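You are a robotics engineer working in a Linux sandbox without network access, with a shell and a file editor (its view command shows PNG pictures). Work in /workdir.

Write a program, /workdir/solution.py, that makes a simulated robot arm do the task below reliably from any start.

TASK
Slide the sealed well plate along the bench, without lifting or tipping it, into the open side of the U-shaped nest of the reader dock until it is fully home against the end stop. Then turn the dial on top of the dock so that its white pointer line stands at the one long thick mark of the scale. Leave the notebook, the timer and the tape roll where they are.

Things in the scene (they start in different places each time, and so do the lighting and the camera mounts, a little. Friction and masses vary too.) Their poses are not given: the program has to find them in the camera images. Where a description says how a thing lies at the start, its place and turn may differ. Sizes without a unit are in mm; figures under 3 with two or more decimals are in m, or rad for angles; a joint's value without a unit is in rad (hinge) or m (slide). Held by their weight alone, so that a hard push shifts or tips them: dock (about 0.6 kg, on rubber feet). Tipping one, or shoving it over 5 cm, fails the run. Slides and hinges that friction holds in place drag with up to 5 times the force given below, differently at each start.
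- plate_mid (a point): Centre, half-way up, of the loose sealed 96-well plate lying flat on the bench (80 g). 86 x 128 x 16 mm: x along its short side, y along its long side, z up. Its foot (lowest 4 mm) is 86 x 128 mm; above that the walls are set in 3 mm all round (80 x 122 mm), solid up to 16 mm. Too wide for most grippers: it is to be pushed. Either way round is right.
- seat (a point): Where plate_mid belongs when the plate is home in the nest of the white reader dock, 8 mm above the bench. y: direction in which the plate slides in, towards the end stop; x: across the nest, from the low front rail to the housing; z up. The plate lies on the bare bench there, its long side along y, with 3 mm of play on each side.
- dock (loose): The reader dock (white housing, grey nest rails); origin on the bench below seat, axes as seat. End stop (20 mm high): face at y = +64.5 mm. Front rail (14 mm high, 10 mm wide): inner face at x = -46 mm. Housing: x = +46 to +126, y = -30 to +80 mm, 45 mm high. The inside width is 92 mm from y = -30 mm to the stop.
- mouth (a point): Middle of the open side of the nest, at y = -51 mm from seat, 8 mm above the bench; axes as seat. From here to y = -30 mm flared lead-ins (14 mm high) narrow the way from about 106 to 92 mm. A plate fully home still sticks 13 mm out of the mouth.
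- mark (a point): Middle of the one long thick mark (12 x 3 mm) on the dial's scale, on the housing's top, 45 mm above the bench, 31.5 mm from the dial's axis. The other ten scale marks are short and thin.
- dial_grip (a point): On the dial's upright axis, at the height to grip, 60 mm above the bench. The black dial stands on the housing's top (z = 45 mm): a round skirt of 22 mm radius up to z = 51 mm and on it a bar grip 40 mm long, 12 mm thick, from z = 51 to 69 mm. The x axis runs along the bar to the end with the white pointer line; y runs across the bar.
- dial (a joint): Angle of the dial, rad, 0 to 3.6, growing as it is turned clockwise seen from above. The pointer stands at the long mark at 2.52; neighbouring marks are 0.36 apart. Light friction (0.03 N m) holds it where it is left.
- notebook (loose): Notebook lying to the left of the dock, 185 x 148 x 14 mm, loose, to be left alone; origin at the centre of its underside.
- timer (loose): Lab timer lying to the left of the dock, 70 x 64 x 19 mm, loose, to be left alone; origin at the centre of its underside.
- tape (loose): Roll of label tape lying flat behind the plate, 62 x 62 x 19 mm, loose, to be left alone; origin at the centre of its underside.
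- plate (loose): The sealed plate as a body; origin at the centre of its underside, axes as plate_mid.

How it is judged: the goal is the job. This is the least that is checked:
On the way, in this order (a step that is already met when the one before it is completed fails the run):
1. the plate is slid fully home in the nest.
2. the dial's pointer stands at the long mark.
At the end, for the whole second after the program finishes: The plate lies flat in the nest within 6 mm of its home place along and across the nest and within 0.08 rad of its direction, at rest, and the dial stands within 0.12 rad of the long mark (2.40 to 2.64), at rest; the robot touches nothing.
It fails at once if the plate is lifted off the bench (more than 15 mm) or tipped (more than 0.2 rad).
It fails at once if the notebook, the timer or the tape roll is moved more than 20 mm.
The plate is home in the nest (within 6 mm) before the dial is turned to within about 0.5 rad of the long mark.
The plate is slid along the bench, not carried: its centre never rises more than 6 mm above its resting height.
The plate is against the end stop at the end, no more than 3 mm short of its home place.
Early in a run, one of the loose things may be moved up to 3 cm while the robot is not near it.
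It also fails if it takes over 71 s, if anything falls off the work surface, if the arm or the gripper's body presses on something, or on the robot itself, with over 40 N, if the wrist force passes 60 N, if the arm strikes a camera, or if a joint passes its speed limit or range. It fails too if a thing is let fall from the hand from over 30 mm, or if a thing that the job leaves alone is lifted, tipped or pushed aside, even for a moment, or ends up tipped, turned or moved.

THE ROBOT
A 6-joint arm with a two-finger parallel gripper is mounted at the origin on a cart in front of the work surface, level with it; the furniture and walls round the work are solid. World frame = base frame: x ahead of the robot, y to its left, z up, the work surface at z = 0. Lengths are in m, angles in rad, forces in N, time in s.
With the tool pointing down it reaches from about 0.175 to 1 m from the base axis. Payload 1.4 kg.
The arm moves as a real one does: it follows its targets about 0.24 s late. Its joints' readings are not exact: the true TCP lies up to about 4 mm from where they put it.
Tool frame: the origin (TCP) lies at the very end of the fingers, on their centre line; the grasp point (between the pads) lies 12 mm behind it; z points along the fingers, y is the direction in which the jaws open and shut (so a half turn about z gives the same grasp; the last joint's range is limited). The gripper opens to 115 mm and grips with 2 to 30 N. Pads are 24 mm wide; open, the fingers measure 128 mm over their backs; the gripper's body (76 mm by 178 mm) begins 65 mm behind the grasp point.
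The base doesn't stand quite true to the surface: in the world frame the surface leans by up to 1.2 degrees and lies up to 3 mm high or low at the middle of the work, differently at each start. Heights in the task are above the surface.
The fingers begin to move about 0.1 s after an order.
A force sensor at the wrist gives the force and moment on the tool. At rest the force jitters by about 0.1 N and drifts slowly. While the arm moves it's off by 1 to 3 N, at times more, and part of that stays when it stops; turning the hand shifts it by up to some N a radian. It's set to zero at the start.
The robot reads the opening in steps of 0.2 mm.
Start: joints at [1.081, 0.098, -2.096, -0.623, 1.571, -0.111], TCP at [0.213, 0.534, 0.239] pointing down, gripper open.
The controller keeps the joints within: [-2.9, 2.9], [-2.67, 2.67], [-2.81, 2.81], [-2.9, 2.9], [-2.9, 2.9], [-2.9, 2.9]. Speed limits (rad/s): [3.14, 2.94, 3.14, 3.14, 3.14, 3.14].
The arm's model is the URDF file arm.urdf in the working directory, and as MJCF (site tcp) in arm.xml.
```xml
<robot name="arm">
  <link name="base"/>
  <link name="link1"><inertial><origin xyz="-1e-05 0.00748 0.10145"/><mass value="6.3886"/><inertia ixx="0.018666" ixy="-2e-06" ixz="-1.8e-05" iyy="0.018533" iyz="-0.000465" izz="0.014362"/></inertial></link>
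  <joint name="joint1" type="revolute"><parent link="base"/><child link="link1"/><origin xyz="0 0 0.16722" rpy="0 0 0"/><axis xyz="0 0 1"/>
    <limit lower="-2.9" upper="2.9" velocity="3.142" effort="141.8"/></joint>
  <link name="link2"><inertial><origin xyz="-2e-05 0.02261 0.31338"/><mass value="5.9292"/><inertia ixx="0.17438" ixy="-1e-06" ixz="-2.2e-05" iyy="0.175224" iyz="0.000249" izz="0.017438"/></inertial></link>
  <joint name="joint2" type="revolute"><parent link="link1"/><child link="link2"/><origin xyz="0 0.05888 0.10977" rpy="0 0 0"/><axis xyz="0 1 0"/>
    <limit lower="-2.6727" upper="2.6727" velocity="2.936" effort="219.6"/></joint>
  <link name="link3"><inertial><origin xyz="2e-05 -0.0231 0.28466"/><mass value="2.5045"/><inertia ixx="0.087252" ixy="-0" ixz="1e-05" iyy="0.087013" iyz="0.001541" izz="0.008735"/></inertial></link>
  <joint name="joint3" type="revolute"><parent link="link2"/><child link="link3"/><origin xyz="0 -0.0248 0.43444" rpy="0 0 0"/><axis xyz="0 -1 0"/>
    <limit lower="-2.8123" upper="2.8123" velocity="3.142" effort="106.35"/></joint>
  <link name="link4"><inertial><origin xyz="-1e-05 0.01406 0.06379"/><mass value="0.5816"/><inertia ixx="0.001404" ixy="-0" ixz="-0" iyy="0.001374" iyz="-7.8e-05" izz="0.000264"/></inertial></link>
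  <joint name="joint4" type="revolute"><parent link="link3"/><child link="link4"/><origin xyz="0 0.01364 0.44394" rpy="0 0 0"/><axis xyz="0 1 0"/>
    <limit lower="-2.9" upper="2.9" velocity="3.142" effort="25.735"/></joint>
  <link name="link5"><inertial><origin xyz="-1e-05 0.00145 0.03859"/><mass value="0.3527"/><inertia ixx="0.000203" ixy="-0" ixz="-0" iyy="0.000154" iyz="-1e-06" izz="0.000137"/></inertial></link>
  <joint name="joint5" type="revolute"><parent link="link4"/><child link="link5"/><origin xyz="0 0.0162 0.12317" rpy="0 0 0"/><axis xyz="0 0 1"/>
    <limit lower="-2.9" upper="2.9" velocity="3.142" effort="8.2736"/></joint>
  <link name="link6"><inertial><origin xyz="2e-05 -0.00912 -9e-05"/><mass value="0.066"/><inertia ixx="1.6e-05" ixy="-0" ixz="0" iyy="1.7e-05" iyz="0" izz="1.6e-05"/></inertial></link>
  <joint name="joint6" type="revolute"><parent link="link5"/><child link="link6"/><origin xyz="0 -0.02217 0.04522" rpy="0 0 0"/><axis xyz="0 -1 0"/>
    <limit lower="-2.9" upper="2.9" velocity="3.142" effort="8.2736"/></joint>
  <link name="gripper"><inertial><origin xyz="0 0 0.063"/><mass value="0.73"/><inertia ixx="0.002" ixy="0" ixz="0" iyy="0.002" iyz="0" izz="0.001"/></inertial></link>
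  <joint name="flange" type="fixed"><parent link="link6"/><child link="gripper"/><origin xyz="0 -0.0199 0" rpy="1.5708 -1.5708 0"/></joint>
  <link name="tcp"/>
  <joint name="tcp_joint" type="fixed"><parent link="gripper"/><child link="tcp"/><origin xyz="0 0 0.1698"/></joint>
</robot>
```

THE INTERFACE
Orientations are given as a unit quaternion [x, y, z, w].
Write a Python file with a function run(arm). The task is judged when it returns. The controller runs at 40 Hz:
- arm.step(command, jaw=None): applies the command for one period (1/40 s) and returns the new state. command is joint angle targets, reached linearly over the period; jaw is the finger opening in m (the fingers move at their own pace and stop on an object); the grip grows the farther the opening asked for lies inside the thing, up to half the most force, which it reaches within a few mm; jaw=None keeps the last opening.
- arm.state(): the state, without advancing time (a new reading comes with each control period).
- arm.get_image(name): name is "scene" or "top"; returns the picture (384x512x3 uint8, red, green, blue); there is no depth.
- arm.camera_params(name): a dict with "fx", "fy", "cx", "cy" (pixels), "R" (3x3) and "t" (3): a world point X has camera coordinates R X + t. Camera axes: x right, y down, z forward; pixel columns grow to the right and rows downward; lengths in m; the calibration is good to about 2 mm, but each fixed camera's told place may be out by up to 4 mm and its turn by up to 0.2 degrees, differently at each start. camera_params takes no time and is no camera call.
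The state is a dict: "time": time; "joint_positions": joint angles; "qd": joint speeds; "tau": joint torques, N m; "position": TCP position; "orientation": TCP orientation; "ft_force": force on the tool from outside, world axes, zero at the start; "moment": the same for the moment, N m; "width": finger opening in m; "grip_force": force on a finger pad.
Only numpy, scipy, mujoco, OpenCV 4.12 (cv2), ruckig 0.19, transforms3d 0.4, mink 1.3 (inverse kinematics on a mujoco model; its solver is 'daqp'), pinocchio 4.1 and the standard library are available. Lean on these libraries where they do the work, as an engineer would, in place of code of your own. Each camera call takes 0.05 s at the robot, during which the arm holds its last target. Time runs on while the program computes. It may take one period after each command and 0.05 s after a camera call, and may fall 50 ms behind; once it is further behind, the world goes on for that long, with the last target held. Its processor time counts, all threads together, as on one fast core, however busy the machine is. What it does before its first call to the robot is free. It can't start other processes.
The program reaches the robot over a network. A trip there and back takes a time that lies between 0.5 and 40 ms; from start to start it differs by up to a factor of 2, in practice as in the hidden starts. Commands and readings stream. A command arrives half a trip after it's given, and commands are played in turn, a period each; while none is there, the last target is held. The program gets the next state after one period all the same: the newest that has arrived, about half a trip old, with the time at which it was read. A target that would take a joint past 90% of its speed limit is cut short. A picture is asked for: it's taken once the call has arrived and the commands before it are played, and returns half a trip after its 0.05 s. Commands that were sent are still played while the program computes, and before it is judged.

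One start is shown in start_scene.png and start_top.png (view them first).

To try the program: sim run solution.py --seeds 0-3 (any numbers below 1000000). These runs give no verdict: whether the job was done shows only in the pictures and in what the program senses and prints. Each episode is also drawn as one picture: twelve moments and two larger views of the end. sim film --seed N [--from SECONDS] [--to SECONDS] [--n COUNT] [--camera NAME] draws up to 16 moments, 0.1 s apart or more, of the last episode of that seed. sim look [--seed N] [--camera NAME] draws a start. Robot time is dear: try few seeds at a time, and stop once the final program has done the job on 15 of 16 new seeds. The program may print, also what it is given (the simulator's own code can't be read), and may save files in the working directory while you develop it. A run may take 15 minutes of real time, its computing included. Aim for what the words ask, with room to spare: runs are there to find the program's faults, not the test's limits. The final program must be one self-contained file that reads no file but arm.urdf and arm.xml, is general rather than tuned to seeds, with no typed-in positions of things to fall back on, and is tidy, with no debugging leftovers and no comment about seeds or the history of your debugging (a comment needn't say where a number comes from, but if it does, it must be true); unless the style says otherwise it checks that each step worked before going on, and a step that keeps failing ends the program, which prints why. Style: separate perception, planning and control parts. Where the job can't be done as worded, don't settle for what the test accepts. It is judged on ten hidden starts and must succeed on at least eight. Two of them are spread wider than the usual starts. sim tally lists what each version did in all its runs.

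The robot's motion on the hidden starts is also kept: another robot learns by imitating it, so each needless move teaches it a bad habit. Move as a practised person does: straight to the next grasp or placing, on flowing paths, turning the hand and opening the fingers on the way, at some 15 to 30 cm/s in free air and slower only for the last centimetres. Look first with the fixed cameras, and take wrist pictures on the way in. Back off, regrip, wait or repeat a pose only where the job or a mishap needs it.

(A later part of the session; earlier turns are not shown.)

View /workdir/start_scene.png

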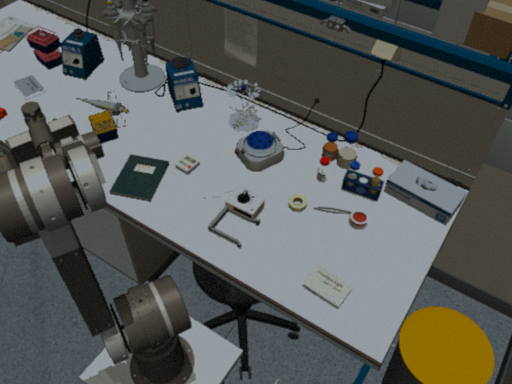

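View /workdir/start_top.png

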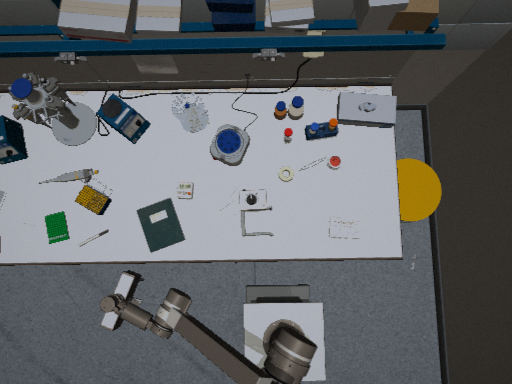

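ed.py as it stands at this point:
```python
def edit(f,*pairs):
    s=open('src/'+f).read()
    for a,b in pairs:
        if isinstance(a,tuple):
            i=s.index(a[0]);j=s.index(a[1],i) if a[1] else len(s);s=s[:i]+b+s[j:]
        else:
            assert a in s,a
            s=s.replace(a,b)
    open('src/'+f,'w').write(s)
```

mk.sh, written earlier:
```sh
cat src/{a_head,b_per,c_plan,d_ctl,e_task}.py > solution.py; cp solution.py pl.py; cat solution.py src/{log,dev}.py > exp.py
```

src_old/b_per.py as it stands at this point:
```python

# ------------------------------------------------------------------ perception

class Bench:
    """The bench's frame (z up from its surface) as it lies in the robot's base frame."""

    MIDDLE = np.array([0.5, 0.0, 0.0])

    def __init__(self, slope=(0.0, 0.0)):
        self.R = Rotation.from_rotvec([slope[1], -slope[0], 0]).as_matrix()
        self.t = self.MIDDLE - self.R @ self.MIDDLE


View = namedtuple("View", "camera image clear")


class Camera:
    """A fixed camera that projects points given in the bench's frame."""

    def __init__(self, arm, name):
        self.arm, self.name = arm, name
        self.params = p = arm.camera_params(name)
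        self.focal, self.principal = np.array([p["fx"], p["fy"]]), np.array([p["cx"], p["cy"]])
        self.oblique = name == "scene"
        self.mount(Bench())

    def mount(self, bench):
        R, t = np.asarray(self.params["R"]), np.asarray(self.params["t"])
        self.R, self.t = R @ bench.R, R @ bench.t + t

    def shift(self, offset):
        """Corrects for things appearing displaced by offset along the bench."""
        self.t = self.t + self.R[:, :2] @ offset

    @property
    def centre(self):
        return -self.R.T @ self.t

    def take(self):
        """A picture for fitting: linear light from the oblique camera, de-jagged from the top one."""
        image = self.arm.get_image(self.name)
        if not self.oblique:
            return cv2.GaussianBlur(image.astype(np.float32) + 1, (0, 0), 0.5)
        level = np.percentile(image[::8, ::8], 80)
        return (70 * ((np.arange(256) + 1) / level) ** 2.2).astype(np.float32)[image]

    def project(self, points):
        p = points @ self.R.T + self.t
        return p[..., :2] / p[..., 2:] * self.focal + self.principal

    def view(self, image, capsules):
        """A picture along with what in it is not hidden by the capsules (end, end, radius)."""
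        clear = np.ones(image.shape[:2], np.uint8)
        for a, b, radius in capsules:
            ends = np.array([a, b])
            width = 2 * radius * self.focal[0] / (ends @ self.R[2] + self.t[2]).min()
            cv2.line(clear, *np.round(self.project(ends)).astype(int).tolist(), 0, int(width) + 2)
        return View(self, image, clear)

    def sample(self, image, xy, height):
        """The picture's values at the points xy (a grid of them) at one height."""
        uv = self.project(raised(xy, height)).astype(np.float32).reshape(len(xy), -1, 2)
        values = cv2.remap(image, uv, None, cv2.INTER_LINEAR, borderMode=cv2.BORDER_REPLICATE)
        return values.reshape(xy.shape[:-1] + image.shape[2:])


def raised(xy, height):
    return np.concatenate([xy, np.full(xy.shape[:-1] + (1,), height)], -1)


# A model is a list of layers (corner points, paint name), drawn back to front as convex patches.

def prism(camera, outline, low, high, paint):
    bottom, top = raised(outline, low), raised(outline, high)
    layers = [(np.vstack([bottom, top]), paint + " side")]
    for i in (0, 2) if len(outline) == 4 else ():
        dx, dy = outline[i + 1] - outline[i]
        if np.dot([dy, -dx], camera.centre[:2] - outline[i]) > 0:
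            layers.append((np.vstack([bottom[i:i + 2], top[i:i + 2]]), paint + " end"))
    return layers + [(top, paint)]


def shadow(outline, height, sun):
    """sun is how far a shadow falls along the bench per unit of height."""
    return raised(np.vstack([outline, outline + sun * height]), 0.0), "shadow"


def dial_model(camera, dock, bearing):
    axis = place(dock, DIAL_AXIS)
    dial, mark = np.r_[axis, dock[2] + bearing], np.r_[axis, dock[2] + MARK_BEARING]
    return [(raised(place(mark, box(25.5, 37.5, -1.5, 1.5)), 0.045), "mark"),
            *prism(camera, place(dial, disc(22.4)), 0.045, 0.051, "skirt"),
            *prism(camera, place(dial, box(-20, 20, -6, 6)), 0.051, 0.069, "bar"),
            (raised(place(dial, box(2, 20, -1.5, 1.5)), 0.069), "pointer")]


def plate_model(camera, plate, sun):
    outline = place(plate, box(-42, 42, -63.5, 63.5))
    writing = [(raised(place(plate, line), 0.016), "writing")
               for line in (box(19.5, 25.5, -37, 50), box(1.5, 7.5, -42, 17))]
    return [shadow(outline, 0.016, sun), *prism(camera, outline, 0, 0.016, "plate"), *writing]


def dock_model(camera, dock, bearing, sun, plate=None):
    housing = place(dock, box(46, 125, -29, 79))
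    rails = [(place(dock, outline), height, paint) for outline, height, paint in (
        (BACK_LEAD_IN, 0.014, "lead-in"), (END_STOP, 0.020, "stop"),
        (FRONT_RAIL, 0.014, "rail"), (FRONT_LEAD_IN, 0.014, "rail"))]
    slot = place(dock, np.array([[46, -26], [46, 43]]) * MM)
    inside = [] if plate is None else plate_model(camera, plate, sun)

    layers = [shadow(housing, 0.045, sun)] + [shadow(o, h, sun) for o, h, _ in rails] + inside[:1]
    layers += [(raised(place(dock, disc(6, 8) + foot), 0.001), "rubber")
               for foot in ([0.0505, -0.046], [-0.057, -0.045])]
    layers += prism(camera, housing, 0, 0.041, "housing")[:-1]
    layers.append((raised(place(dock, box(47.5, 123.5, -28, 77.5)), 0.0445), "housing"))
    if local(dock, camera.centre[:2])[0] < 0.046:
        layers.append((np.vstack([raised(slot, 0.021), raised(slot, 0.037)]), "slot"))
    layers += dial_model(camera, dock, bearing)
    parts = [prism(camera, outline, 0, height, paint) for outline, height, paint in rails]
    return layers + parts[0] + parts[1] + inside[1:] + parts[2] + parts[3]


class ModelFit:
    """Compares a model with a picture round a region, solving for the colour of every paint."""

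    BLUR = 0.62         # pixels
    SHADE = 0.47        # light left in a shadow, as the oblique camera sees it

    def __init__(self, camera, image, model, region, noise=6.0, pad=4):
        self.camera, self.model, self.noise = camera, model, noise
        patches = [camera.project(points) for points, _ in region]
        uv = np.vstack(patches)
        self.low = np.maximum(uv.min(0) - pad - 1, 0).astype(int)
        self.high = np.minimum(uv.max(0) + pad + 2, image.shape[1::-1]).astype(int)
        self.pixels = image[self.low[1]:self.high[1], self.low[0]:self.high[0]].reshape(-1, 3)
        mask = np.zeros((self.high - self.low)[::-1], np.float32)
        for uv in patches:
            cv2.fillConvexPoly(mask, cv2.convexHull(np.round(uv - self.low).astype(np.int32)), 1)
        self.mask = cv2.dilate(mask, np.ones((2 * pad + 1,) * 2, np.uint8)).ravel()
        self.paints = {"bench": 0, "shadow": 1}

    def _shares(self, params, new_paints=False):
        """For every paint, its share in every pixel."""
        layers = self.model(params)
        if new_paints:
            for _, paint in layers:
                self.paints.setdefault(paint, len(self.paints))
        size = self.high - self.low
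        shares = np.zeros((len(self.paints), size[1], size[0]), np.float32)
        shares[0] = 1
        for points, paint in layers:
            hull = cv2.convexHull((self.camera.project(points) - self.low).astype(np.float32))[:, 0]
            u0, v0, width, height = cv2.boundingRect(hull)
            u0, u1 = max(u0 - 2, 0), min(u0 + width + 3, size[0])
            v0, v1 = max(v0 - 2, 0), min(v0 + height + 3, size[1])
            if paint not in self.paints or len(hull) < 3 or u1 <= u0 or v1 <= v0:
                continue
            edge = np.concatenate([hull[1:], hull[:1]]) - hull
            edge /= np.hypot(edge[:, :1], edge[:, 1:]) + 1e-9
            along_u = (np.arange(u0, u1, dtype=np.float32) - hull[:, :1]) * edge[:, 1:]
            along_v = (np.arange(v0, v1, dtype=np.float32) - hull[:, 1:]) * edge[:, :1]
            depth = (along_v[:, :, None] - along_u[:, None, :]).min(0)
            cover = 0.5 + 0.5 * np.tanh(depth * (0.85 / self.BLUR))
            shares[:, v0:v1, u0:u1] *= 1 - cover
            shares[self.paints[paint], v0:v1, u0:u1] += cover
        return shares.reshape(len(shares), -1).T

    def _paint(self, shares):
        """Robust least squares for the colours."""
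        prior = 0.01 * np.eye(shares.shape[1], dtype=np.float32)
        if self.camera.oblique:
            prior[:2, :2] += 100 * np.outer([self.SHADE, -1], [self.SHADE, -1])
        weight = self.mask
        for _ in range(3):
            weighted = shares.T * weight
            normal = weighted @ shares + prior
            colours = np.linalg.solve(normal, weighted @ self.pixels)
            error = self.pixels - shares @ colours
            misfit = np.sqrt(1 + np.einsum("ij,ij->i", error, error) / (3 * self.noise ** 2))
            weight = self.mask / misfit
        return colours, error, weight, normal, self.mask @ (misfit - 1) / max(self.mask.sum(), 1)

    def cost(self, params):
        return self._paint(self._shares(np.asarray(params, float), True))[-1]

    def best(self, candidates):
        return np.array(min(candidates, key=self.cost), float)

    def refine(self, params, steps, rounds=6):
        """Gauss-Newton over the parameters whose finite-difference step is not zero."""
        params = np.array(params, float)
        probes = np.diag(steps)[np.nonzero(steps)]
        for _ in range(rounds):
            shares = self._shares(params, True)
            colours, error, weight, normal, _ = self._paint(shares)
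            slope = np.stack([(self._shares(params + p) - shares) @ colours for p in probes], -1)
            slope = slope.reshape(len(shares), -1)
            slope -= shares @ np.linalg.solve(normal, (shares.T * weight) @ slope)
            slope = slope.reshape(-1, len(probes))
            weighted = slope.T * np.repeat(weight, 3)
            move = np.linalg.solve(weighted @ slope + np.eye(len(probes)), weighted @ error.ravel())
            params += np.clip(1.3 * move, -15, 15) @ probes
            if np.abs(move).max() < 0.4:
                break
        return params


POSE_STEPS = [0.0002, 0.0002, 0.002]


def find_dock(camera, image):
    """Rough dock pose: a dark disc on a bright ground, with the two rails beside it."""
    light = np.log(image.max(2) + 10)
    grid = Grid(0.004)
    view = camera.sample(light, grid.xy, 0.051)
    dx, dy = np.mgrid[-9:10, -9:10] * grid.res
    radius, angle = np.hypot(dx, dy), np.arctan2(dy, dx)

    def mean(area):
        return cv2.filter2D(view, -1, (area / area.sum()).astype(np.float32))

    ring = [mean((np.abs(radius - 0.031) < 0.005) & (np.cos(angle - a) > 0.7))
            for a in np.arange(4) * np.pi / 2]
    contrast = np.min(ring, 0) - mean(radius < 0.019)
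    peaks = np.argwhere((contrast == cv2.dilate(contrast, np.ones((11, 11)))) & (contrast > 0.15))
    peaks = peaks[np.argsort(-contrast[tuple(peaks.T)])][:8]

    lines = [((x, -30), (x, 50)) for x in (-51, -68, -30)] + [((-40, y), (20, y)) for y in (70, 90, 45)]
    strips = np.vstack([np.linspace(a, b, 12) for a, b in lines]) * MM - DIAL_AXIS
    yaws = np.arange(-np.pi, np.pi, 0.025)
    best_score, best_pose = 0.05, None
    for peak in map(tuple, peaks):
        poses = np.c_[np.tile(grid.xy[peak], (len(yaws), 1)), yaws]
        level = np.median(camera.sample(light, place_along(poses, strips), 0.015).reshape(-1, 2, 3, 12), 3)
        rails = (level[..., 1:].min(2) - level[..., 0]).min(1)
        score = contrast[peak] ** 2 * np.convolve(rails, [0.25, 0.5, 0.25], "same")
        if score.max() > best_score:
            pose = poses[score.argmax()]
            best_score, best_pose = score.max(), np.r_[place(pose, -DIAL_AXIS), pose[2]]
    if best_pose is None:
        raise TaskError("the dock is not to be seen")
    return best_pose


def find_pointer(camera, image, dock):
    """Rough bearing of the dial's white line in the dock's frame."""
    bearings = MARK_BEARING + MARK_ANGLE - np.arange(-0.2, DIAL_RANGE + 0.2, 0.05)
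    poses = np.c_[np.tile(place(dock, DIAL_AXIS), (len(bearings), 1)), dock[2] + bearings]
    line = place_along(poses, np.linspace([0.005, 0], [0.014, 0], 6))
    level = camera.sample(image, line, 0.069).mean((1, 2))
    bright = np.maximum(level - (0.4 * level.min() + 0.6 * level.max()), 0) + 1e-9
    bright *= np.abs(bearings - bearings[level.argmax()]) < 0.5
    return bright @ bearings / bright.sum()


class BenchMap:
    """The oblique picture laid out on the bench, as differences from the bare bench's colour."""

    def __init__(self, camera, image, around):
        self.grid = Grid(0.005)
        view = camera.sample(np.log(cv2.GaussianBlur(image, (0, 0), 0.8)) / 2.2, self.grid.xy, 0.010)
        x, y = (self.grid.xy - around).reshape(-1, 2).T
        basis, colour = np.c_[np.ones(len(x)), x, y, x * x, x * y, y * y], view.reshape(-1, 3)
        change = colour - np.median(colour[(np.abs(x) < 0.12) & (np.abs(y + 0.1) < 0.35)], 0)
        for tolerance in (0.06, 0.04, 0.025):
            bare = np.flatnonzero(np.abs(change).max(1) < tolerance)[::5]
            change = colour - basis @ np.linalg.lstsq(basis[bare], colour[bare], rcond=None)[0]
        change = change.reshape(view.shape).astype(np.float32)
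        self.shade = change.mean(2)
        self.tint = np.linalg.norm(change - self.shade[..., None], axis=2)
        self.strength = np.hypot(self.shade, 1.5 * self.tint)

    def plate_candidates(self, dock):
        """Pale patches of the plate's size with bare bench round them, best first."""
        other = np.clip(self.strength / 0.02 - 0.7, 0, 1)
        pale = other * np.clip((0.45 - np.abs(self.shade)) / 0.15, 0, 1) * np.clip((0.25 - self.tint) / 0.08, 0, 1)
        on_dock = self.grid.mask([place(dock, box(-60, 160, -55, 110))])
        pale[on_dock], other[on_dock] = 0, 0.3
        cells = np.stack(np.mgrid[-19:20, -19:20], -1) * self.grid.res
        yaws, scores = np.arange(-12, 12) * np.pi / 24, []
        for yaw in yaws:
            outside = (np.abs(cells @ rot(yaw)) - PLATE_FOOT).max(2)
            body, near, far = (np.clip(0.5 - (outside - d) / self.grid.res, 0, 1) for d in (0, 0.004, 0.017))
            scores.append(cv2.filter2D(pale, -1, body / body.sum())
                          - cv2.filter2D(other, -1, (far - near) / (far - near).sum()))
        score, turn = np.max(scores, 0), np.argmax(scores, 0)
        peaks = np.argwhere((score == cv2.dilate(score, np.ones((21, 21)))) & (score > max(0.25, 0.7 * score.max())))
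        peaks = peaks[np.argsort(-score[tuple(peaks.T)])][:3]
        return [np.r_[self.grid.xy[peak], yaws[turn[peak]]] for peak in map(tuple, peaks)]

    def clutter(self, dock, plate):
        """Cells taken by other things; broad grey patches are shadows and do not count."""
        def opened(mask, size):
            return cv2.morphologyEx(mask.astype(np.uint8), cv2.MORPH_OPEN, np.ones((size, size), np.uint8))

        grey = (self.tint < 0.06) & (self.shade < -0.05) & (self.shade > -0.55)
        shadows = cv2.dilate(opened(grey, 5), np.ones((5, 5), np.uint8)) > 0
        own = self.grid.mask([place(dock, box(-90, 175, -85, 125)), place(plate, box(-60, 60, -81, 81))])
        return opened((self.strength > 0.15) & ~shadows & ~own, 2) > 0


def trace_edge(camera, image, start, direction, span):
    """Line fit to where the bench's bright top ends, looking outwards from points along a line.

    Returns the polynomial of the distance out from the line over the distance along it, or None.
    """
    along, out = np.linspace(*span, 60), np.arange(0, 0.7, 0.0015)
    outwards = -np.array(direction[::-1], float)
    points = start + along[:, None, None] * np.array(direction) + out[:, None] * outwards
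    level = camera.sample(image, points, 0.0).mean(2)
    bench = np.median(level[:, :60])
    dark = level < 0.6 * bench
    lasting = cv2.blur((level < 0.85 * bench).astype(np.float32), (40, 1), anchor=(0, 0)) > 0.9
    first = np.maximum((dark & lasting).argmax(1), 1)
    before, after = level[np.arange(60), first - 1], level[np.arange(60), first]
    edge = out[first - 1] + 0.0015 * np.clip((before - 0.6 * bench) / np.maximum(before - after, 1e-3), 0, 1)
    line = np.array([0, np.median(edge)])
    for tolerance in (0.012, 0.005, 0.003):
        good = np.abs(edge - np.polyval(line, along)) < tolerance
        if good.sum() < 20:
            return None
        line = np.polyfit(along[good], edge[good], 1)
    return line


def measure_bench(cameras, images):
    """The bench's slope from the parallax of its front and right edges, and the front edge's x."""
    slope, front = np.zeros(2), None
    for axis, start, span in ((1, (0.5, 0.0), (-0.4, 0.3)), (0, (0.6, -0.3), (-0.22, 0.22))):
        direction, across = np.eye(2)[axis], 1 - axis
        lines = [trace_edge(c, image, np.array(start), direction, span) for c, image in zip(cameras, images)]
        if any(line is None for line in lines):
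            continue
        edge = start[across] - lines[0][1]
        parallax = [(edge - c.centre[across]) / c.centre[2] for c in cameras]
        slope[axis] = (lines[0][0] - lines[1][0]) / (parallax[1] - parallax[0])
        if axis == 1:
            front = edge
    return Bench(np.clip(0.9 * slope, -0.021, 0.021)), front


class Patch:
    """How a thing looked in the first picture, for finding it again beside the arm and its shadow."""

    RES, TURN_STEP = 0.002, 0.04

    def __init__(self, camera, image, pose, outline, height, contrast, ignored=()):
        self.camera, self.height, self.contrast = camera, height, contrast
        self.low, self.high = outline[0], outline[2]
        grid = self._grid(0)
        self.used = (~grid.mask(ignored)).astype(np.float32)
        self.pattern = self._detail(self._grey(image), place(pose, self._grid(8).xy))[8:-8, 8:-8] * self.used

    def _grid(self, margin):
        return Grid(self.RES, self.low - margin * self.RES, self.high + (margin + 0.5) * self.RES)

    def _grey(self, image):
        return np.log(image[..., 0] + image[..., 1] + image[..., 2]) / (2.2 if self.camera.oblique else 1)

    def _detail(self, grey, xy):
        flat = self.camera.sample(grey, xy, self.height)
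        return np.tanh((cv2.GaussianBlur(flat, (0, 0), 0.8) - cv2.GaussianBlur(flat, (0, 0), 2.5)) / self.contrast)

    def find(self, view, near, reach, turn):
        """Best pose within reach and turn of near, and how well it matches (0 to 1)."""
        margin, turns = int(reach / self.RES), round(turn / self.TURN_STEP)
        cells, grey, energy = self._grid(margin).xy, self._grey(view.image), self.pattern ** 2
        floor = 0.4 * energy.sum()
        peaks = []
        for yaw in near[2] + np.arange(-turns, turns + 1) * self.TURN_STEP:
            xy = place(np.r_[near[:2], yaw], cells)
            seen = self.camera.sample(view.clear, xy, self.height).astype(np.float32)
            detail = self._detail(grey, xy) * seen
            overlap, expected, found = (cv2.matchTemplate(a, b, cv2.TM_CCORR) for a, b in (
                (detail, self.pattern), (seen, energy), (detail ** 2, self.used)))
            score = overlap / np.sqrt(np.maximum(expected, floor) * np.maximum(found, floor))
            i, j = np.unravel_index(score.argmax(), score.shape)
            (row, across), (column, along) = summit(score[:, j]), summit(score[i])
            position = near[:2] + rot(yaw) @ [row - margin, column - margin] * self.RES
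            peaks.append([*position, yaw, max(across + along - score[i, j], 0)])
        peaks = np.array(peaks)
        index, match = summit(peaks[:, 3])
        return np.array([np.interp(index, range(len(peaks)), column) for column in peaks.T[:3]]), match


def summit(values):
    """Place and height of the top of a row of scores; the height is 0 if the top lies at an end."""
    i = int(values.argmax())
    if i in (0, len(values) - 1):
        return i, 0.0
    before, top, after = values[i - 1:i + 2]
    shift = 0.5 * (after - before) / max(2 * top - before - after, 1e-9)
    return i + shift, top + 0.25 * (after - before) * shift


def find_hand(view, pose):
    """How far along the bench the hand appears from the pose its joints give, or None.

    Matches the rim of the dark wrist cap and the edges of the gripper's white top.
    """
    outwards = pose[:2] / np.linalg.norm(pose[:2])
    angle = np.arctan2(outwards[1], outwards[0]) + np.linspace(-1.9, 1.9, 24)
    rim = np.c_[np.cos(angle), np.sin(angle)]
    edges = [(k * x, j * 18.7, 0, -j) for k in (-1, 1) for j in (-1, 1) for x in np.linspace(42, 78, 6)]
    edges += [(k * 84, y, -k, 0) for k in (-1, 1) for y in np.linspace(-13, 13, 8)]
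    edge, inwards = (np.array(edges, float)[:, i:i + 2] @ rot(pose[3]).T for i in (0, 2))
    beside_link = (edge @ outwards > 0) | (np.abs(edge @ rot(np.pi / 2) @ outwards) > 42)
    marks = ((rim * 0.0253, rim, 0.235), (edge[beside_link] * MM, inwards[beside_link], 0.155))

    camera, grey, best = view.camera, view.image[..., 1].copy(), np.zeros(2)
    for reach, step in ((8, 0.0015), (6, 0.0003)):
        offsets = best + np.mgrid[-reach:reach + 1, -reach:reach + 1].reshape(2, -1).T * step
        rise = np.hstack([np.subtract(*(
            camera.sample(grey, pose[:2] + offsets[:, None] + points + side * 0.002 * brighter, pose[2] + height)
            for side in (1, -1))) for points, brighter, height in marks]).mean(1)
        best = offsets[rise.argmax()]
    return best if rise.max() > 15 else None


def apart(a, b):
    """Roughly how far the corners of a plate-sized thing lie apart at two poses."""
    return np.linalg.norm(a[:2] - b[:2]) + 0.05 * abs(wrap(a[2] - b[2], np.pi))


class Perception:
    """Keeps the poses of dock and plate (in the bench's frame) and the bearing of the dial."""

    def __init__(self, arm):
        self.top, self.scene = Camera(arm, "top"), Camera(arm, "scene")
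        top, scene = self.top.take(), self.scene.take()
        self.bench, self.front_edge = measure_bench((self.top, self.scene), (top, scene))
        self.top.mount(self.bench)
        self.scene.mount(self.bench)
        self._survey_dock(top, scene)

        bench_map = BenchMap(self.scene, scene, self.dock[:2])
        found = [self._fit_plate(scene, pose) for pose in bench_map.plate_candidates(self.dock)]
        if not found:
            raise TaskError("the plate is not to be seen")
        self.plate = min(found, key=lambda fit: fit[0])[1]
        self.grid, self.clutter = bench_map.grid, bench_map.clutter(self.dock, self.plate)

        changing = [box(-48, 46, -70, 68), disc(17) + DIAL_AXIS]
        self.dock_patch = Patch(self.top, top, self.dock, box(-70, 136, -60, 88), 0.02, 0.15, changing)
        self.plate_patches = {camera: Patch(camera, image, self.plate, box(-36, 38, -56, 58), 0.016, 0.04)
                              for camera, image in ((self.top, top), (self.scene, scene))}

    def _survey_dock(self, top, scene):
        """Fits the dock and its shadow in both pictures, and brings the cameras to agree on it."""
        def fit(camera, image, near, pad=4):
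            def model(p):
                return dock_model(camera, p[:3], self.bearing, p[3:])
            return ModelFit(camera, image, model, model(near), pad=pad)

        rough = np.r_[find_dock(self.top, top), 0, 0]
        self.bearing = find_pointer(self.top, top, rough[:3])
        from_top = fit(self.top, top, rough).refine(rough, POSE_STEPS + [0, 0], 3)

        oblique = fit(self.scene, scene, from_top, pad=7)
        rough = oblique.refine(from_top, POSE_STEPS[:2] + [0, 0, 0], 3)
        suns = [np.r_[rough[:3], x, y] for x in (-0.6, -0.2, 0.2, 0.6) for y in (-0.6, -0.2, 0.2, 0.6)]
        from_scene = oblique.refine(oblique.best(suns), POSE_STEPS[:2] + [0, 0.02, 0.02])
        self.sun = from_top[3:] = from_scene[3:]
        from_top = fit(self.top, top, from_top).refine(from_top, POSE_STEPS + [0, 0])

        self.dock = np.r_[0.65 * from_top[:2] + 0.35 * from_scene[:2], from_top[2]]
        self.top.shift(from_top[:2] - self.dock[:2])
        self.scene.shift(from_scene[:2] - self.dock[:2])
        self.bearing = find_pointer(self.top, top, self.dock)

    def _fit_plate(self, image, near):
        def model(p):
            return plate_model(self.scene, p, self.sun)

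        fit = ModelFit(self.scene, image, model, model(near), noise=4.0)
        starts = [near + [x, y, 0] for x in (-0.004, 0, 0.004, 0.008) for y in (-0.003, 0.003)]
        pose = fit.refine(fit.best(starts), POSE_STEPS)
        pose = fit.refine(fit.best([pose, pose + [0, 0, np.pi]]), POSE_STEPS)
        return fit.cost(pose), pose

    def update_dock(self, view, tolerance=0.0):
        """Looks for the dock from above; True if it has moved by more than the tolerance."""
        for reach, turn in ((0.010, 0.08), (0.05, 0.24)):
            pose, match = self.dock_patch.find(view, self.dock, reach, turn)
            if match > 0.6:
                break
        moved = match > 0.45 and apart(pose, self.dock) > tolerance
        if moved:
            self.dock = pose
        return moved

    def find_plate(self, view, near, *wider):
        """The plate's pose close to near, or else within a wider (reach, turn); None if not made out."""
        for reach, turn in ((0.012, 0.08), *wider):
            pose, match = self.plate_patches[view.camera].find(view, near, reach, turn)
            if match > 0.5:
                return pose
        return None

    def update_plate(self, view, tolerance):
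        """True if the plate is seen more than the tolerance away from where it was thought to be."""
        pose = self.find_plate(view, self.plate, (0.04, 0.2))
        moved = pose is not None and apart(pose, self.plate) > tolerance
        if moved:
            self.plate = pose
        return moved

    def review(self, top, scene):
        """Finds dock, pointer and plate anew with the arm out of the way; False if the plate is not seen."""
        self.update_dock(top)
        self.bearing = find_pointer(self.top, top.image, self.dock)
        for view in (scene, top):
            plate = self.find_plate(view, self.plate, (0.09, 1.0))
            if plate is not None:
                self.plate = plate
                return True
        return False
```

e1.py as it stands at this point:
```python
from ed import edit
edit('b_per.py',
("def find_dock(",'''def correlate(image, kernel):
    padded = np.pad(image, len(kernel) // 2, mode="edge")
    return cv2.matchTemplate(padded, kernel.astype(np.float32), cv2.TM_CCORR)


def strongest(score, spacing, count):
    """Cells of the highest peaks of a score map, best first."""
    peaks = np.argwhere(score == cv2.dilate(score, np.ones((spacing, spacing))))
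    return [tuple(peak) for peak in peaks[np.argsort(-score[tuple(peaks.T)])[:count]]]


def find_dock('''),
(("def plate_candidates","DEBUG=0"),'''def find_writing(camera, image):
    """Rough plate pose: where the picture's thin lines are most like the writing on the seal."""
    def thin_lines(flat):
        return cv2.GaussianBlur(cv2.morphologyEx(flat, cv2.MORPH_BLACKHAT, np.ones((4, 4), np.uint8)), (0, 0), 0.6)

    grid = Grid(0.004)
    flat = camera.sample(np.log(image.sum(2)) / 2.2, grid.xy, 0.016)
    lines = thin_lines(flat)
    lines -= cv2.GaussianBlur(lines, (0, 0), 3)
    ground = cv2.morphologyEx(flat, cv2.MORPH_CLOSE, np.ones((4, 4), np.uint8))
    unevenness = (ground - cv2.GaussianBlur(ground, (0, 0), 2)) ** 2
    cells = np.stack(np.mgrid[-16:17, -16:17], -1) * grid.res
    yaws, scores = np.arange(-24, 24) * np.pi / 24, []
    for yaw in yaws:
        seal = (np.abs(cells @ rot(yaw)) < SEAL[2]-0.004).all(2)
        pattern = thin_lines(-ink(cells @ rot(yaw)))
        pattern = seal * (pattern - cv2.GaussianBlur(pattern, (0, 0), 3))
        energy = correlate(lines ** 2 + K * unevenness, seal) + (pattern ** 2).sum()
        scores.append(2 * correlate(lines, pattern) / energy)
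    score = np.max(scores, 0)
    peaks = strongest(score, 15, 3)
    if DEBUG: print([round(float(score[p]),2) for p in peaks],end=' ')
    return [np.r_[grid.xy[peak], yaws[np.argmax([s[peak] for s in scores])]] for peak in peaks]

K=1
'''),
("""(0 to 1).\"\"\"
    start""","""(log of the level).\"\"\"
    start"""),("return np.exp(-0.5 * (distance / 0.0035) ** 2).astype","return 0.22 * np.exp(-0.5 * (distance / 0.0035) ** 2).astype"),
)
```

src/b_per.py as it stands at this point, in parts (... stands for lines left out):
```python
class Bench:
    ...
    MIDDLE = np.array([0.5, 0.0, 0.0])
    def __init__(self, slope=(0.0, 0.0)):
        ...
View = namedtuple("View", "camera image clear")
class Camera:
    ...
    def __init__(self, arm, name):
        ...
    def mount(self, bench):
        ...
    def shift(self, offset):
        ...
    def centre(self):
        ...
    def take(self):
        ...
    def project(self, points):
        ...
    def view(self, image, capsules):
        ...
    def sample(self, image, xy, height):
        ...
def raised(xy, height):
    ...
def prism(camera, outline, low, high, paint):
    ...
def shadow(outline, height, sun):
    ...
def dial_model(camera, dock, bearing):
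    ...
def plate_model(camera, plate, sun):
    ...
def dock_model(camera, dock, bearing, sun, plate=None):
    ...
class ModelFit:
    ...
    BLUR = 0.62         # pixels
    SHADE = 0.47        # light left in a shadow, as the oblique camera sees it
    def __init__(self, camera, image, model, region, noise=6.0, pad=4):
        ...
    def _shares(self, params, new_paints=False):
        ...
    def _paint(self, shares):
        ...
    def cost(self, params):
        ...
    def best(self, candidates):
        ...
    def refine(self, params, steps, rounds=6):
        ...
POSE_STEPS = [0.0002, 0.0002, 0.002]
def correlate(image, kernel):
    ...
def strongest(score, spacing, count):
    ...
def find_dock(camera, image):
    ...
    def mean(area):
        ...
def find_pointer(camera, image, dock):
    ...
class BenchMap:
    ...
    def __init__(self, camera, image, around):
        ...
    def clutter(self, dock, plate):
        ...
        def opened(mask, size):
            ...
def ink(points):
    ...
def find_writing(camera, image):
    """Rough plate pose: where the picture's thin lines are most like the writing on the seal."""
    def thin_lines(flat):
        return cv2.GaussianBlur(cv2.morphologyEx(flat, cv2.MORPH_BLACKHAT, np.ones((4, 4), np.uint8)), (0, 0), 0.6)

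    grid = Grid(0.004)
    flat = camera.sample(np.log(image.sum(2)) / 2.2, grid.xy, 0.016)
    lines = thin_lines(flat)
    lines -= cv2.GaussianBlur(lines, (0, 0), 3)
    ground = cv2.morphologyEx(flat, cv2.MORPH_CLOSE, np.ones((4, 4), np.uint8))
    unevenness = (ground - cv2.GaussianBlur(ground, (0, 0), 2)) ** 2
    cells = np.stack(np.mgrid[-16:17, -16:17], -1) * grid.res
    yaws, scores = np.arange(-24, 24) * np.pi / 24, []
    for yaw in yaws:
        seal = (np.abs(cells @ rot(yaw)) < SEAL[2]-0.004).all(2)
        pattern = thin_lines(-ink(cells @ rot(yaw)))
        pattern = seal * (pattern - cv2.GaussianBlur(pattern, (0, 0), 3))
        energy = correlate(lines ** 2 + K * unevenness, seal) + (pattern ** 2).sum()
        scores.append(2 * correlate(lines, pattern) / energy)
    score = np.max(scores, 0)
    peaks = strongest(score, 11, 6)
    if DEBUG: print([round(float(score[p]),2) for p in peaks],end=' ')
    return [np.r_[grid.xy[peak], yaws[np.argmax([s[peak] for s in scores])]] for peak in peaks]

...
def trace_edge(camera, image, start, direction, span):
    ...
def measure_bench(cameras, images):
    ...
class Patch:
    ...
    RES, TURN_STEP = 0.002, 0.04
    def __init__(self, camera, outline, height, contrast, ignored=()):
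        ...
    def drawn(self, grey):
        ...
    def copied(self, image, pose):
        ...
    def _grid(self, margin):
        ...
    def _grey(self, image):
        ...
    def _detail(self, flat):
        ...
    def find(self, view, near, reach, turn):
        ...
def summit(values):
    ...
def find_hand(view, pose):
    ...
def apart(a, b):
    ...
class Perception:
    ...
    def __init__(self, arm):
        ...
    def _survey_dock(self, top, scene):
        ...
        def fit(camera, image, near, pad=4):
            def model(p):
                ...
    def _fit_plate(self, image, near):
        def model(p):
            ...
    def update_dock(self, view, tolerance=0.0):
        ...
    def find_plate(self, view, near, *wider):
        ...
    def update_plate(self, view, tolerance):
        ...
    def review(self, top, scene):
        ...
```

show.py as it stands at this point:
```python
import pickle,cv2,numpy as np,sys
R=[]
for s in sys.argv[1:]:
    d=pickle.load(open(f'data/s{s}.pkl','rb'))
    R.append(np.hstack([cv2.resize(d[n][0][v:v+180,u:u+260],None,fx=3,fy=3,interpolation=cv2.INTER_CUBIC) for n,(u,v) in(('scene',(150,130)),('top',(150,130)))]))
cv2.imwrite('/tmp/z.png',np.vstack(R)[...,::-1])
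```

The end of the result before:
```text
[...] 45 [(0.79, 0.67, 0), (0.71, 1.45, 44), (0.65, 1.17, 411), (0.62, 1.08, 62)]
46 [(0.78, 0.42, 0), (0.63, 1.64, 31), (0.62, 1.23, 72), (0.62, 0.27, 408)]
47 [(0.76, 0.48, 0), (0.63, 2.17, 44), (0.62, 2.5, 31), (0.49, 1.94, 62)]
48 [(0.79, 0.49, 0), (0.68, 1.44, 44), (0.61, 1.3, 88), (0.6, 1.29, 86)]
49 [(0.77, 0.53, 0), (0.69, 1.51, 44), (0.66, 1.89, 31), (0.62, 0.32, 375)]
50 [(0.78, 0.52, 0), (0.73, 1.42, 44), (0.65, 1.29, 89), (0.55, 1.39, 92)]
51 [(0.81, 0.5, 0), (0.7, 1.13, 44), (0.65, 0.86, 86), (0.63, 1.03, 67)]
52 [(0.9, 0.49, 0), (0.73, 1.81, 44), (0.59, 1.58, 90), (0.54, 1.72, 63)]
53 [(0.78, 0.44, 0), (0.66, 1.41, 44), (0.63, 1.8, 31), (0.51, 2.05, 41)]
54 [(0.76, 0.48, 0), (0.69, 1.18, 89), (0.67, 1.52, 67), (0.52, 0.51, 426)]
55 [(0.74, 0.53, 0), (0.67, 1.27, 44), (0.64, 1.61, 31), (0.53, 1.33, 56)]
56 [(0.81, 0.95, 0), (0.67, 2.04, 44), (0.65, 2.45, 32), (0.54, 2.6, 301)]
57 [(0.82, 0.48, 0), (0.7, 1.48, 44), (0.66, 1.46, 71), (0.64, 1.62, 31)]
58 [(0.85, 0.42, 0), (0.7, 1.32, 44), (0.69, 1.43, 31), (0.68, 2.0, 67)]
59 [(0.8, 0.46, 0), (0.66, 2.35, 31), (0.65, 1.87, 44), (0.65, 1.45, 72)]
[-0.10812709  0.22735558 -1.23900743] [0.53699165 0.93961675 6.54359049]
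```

```bash
cd /workdir && cat > e1.py <<'E'
from ed import edit
edit('b_per.py',
(("def plate_model","def dock_model"),""),
(", sun, plate=None):",", sun):"),
("    inside = [] if plate is None else plate_model(camera, plate, sun)\n",""),
(" + inside[:1]",""),
(("    parts = [prism(camera, outline, 0, height, paint) for","class ModelFit"),'''    for outline, height, paint in rails:
        layers += prism(camera, outline, 0, height, paint)
    return layers


'''),
(("def find_dock(","def find_pointer"),'''def find_dock(cameras, images):
    """Rough dock pose: a dark disc on a bright ground, with the two rails beside it."""
    lights = [np.log(image.max(2) + 10) / camera.gamma for camera, image in zip(cameras, images)]
    grid = Grid(0.004)
    view = cameras[0].sample(lights[0], grid.xy, 0.051)
    dx, dy = np.mgrid[-9:10, -9:10] * grid.res
    radius, angle = np.hypot(dx, dy), np.arctan2(dy, dx)

    def mean(area):
        return correlate(view, area / area.sum())

    ring = [mean((np.abs(radius - 0.031) < 0.005) & (np.cos(angle - a) > 0.7))
            for a in np.arange(4) * np.pi / 2]
    contrast = np.maximum(np.min(ring, 0) - mean(radius < 0.019), 0)

    lines = [((x, -30), (x, 50)) for x in (-51, -70, -30)] + [((-40, y), (20, y)) for y in (70, 90, 45)]
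    strips = np.vstack([np.linspace(a, b, 12) for a, b in lines]) * MM - DIAL_AXIS
    yaws = np.arange(-np.pi, np.pi, 0.025)
    found = []
    for peak in strongest(contrast, 11, 8):
        poses = np.c_[np.tile(grid.xy[peak], (len(yaws), 1)), yaws]
        level = sum(np.median(camera.sample(light, place_along(poses, strips), 0.012).reshape(-1, 2, 3, 12), 3)
                    for camera, light in zip(cameras, lights))
        rails = (level[..., 1:].min(2) - level[..., 0]).min(1)
        score = contrast[peak] * np.convolve(rails, [0.25, 0.5, 0.25], "same")
        found.append((score.max(), poses[score.argmax()]))
    score, pose = max(found, key=lambda f: f[0])
    if DEBUG: print(np.round(sorted(f[0] for f in found)[::-1][:2],2),end=' ')
    if score < 0.05:
        raise TaskError("the dock is not to be seen")
    return np.r_[place(pose, -DIAL_AXIS), pose[2]]


'''),
('''        self.oblique = name == "scene"
''','''        self.oblique = name == "scene"
        self.gamma = 2.2 if self.oblique else 1.0
'''),
("/ level) ** 2.2)","/ level) ** self.gamma)"),
("(2.2 if self.camera.oblique else 1)","self.camera.gamma"),
("0.8)) / 2.2,","0.8)) / camera.gamma,"),
("np.log(image.sum(2)) / 2.2","np.log(image.sum(2)) / camera.gamma"),
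("find_dock(self.top, top)","find_dock((self.top, self.scene), (top, scene))"),
("lines ** 2 + K * unevenness","lines ** 2 + unevenness"),("\nK=1\n",""),("SEAL[2]-0.004","SEAL[2] - 0.004"),
("""    peaks = strongest(score, 11, 6)
    if DEBUG: print([round(float(score[p]),2) for p in peaks],end=' ')
""","    peaks = strongest(score, 11, 6)\n"),
('"""Rough plate pose: where','"""Rough plate poses: where'),
("    def clutter(",'''    def plate_likeness(self, pose):
        """Up to 1 for a pale patch of the plate's size at this pose, with bare bench round it."""
        other = np.clip(self.strength / 0.02 - 0.7, 0, 1)
        pale = other * (np.abs(self.shade) < 0.4) * (self.tint < 0.2)
        body, near, far = (self.grid.mask([place(pose, CORNERS * (PLATE_FOOT + d))]) for d in (-0.003, 0.005, 0.018))
        return pale[body].mean() - other[far & ~near].mean()

    def clutter('''),
(("        found = [self._fit_plate","        self.grid, self.clutter"),"        self.plate = self._survey_plate(scene, bench_map)\n"),
(("        self.dock_patch =","    def _survey_dock"),'''        self.dock_patch = Patch(self.top, box(-70, 136, -60, 88), 0.02, 0.15, changing).copied(top, self.dock)
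        self.plate_patches = {camera: Patch(camera, SEAL, 0.016, 0.04).copied(image, self.plate)
                              for camera, image in ((self.top, top), (self.scene, scene))}

'''),
(("    def _fit_plate","    def update_dock"),'''    def _survey_plate(self, scene, bench_map):
        """Finds the plate by the writing on its seal, which the oblique camera sees free of glare."""
        writing = Patch(self.scene, SEAL, 0.016, 0.04).drawn(lambda xy: -ink(xy))
        view = self.scene.view(scene, [])
        found = [writing.find(view, pose, 0.012, 0.12) for pose in find_writing(self.scene, scene)]
        pose, match = max(found, key=lambda f: f[1] + 0.3 * bench_map.plate_likeness(f[0]))
        if DEBUG: print(np.round(sorted(f[1] + 0.3 * bench_map.plate_likeness(f[0]) for f in found)[::-1][:2],2),end=' ')
        if match < 0.55:
            raise TaskError("the plate is not to be seen")
        return pose

'''),
("for x in (-0.6, -0.2, 0.2, 0.6) for y in (-0.6, -0.2, 0.2, 0.6)]","for x in np.linspace(-0.9, 0.9, 5) for y in np.linspace(-0.9, 0.9, 5)]"),
)
E
python e1.py; bash mk.sh; cat > t20.py <<'E'
import pl
from pl import *
import pickle,time,sys
pl.DEBUG=1
ref,_=pickle.load(open('ref.pkl','rb'))
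class A:
    def __init__(s,d): s.d=d
    def get_image(s,n): return s.d[n][0]
    def camera_params(s,n): return s.d[n+'_p']
for s in range(int(sys.argv[1]),int(sys.argv[2])):
    d=pickle.load(open(f'data/s{s}.pkl','rb'));print(s,end=' ');t=time.time();P=Perception(A(d));t=time.time()-t
    print(round(t,2),P.sun.round(1),*([(plate_in_dock(getattr(P,k),ref[s][k])*1e3).round(1) for k in('dock','plate')] if s in ref else (P.dock.round(3),P.plate.round(3))))
E
OMP_NUM_THREADS=1 python t20.py 0 60
```

```text
0 [0.76 0.08] [1.   0.79] 0.94 [ 0.  -0.2] [-0.   0.1 -0.2] [-0.  -0.4 -0.6]
1 [1.48 0.09] [1.05 0.74] 0.96 [-0.1  0.2] [ 0.1 -0.3  1.8] [ 0.2  0.4 -9.5]
2 [0.76 0.15] [1.09 0.76] 0.94 [-0.1 -0.5] [-0.1  0.8 -4. ] [ 0.6  0.  -4.1]
3 [0.89 0.05] [1.04 0.74] 0.91 [0.  0.1] [-0.1 -0.  -0.1] [-0.7 -0.5 -3.1]
4 [1.02 0.06] [1.07 0.73] 0.95 [-0.1 -0. ] [-0.2  0.6 -1.3] [-0.6 -0.4 -6.3]
5 [1.17 0.02] [1.1  0.77] 0.91 [-0.  -0.1] [ 0.  -0.1 -0.5] [-1.  -1.5 -1.7]
6 [0.54 0.03] [1.07 0.77] 0.95 [-0.2  0.1] [-0.   0.1 -0.1] [ 0.3  2.2 -5.6]
7 [0.69 0.01] [0.98 0.73] 0.94 [-0. -0.] [-0.1  0.2 -1.7] [-0.3 -0.2 12.4]
8 [0.97 0.06] [1.07 0.65] 0.95 [ 0.  -0.1] [-0.   0.1  0.2] [-0.8  0.1 -5.9]
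9 [0.46 0.05] [0.99 0.72] 1.06 [-0.3  0. ] [ -1.2   4.6 -50. ] [ 1.1  1.  -7.9]
10 [0.82 0.03] [1.11 0.75] 1.0 [0.2 0. ] [-0.1  0.1  0. ] [-0.7 -0.6  3.4]
11 [1.22 0.04] [0.99 0.73] 0.98 [-0.6 -0.6] [ 0. -0. -0.] [  0.7   0.1 -16.7]
12 [1.07 0.09] [1.06 0.76] 0.98 [0.  0.1] [ 0.2 -0.4  0.2] [-0.5  3.3  2.8]
13 [0.59 0.02] [1.03 0.74] 0.93 [-0.1  0.1] [-0.1  0.2 -1.5] [-0.2 -0.8 -6. ]
14 [1.01 0.02] [1.14 0.77] 0.93 [-0.1  0. ] [-0.2 -0.4  3.1] [-0.   0.5  1.4]
15 [0.66 0.04] [1.1  0.78] 1.04 [0.1 0. ] [ 0.2 -0.2  3. ] [-0.4  1.6  4.6]
16 [1.26 0.05] [1.04 0.75] 1.0 [-0.1  0.1] [-0.2  0.4 -2.3] [-0.1 -0.7  0.4]
17 [0.7  0.06] [1.04 0.75] 0.96 [-0.2 -0.1] [ 0.1  0.1 -2.1] [-0.1  0.8 -2.4]
18 [1.14 0.06] [1.09 0.75] 1.01 [ 0.1 -0.1] [ 0.  -0.1  0.2] [-0.5  0.4  3.3]
19 [0.21 0.05] [1.05 0.72] 0.92 [0.1 0.1] [-0.   0.  -0.2] [-0.8 -0.5 -5.1]
20 [1.08 0.04] [1.11 0.78] 0.98 [0.3 0.9] [ 0. -0.  0.] [ 0.1 -0.8 12.2]
21 [0.81 0.07] [1.05 0.77] 0.93 [-0.1  0.3] [ 0.  -0.1 -0.5] [ 0.8  0.4 -8.9]
22 [0.33 0.12] [1.02 0.74] 1.08 [ 0.  -0.1] [-0.   0.1 -0.6] [-0.9  0.4 -3.8]
23 [0.6  0.02] [1.02 0.64] 1.0 [-0.3 -1.2] [-0.1  0.7 -1.4] [-0.2  0.4 -1.9]
24 [0.42 0.12] [0.86 0.67] 0.97 [-0.2  0.1] [-0.1  0.1  0.1] [ -0.2   1.4 -11.6]
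25 [0.04 0.04] 
Traceback (most recent call last):
  File "/workdir/t20.py", line 11, in <module>
    d=pickle.load(open(f'data/s{s}.pkl','rb'));print(s,end=' ');t=time.time();P=Perception(A(d));t=time.time()-t
                                                                                ~~~~~~~~~~^^^^^^
  File "/workdir/pl.py", line 581, in __init__
    self._survey_dock(top, scene)
    ~~~~~~~~~~~~~~~~~^^^^^^^^^^^^
  File "/workdir/pl.py", line 599, in _survey_dock
    rough = np.r_[find_dock((self.top, self.scene), (top, scene)), 0, 0]
                  ~~~~~~~~~^^^^^^^^^^^^^^^^^^^^^^^^^^^^^^^^^^^^^^
  File "/workdir/pl.py", line 360, in find_dock
    raise TaskError("the dock is not to be seen")
pl.TaskError: the dock is not to be seen
```

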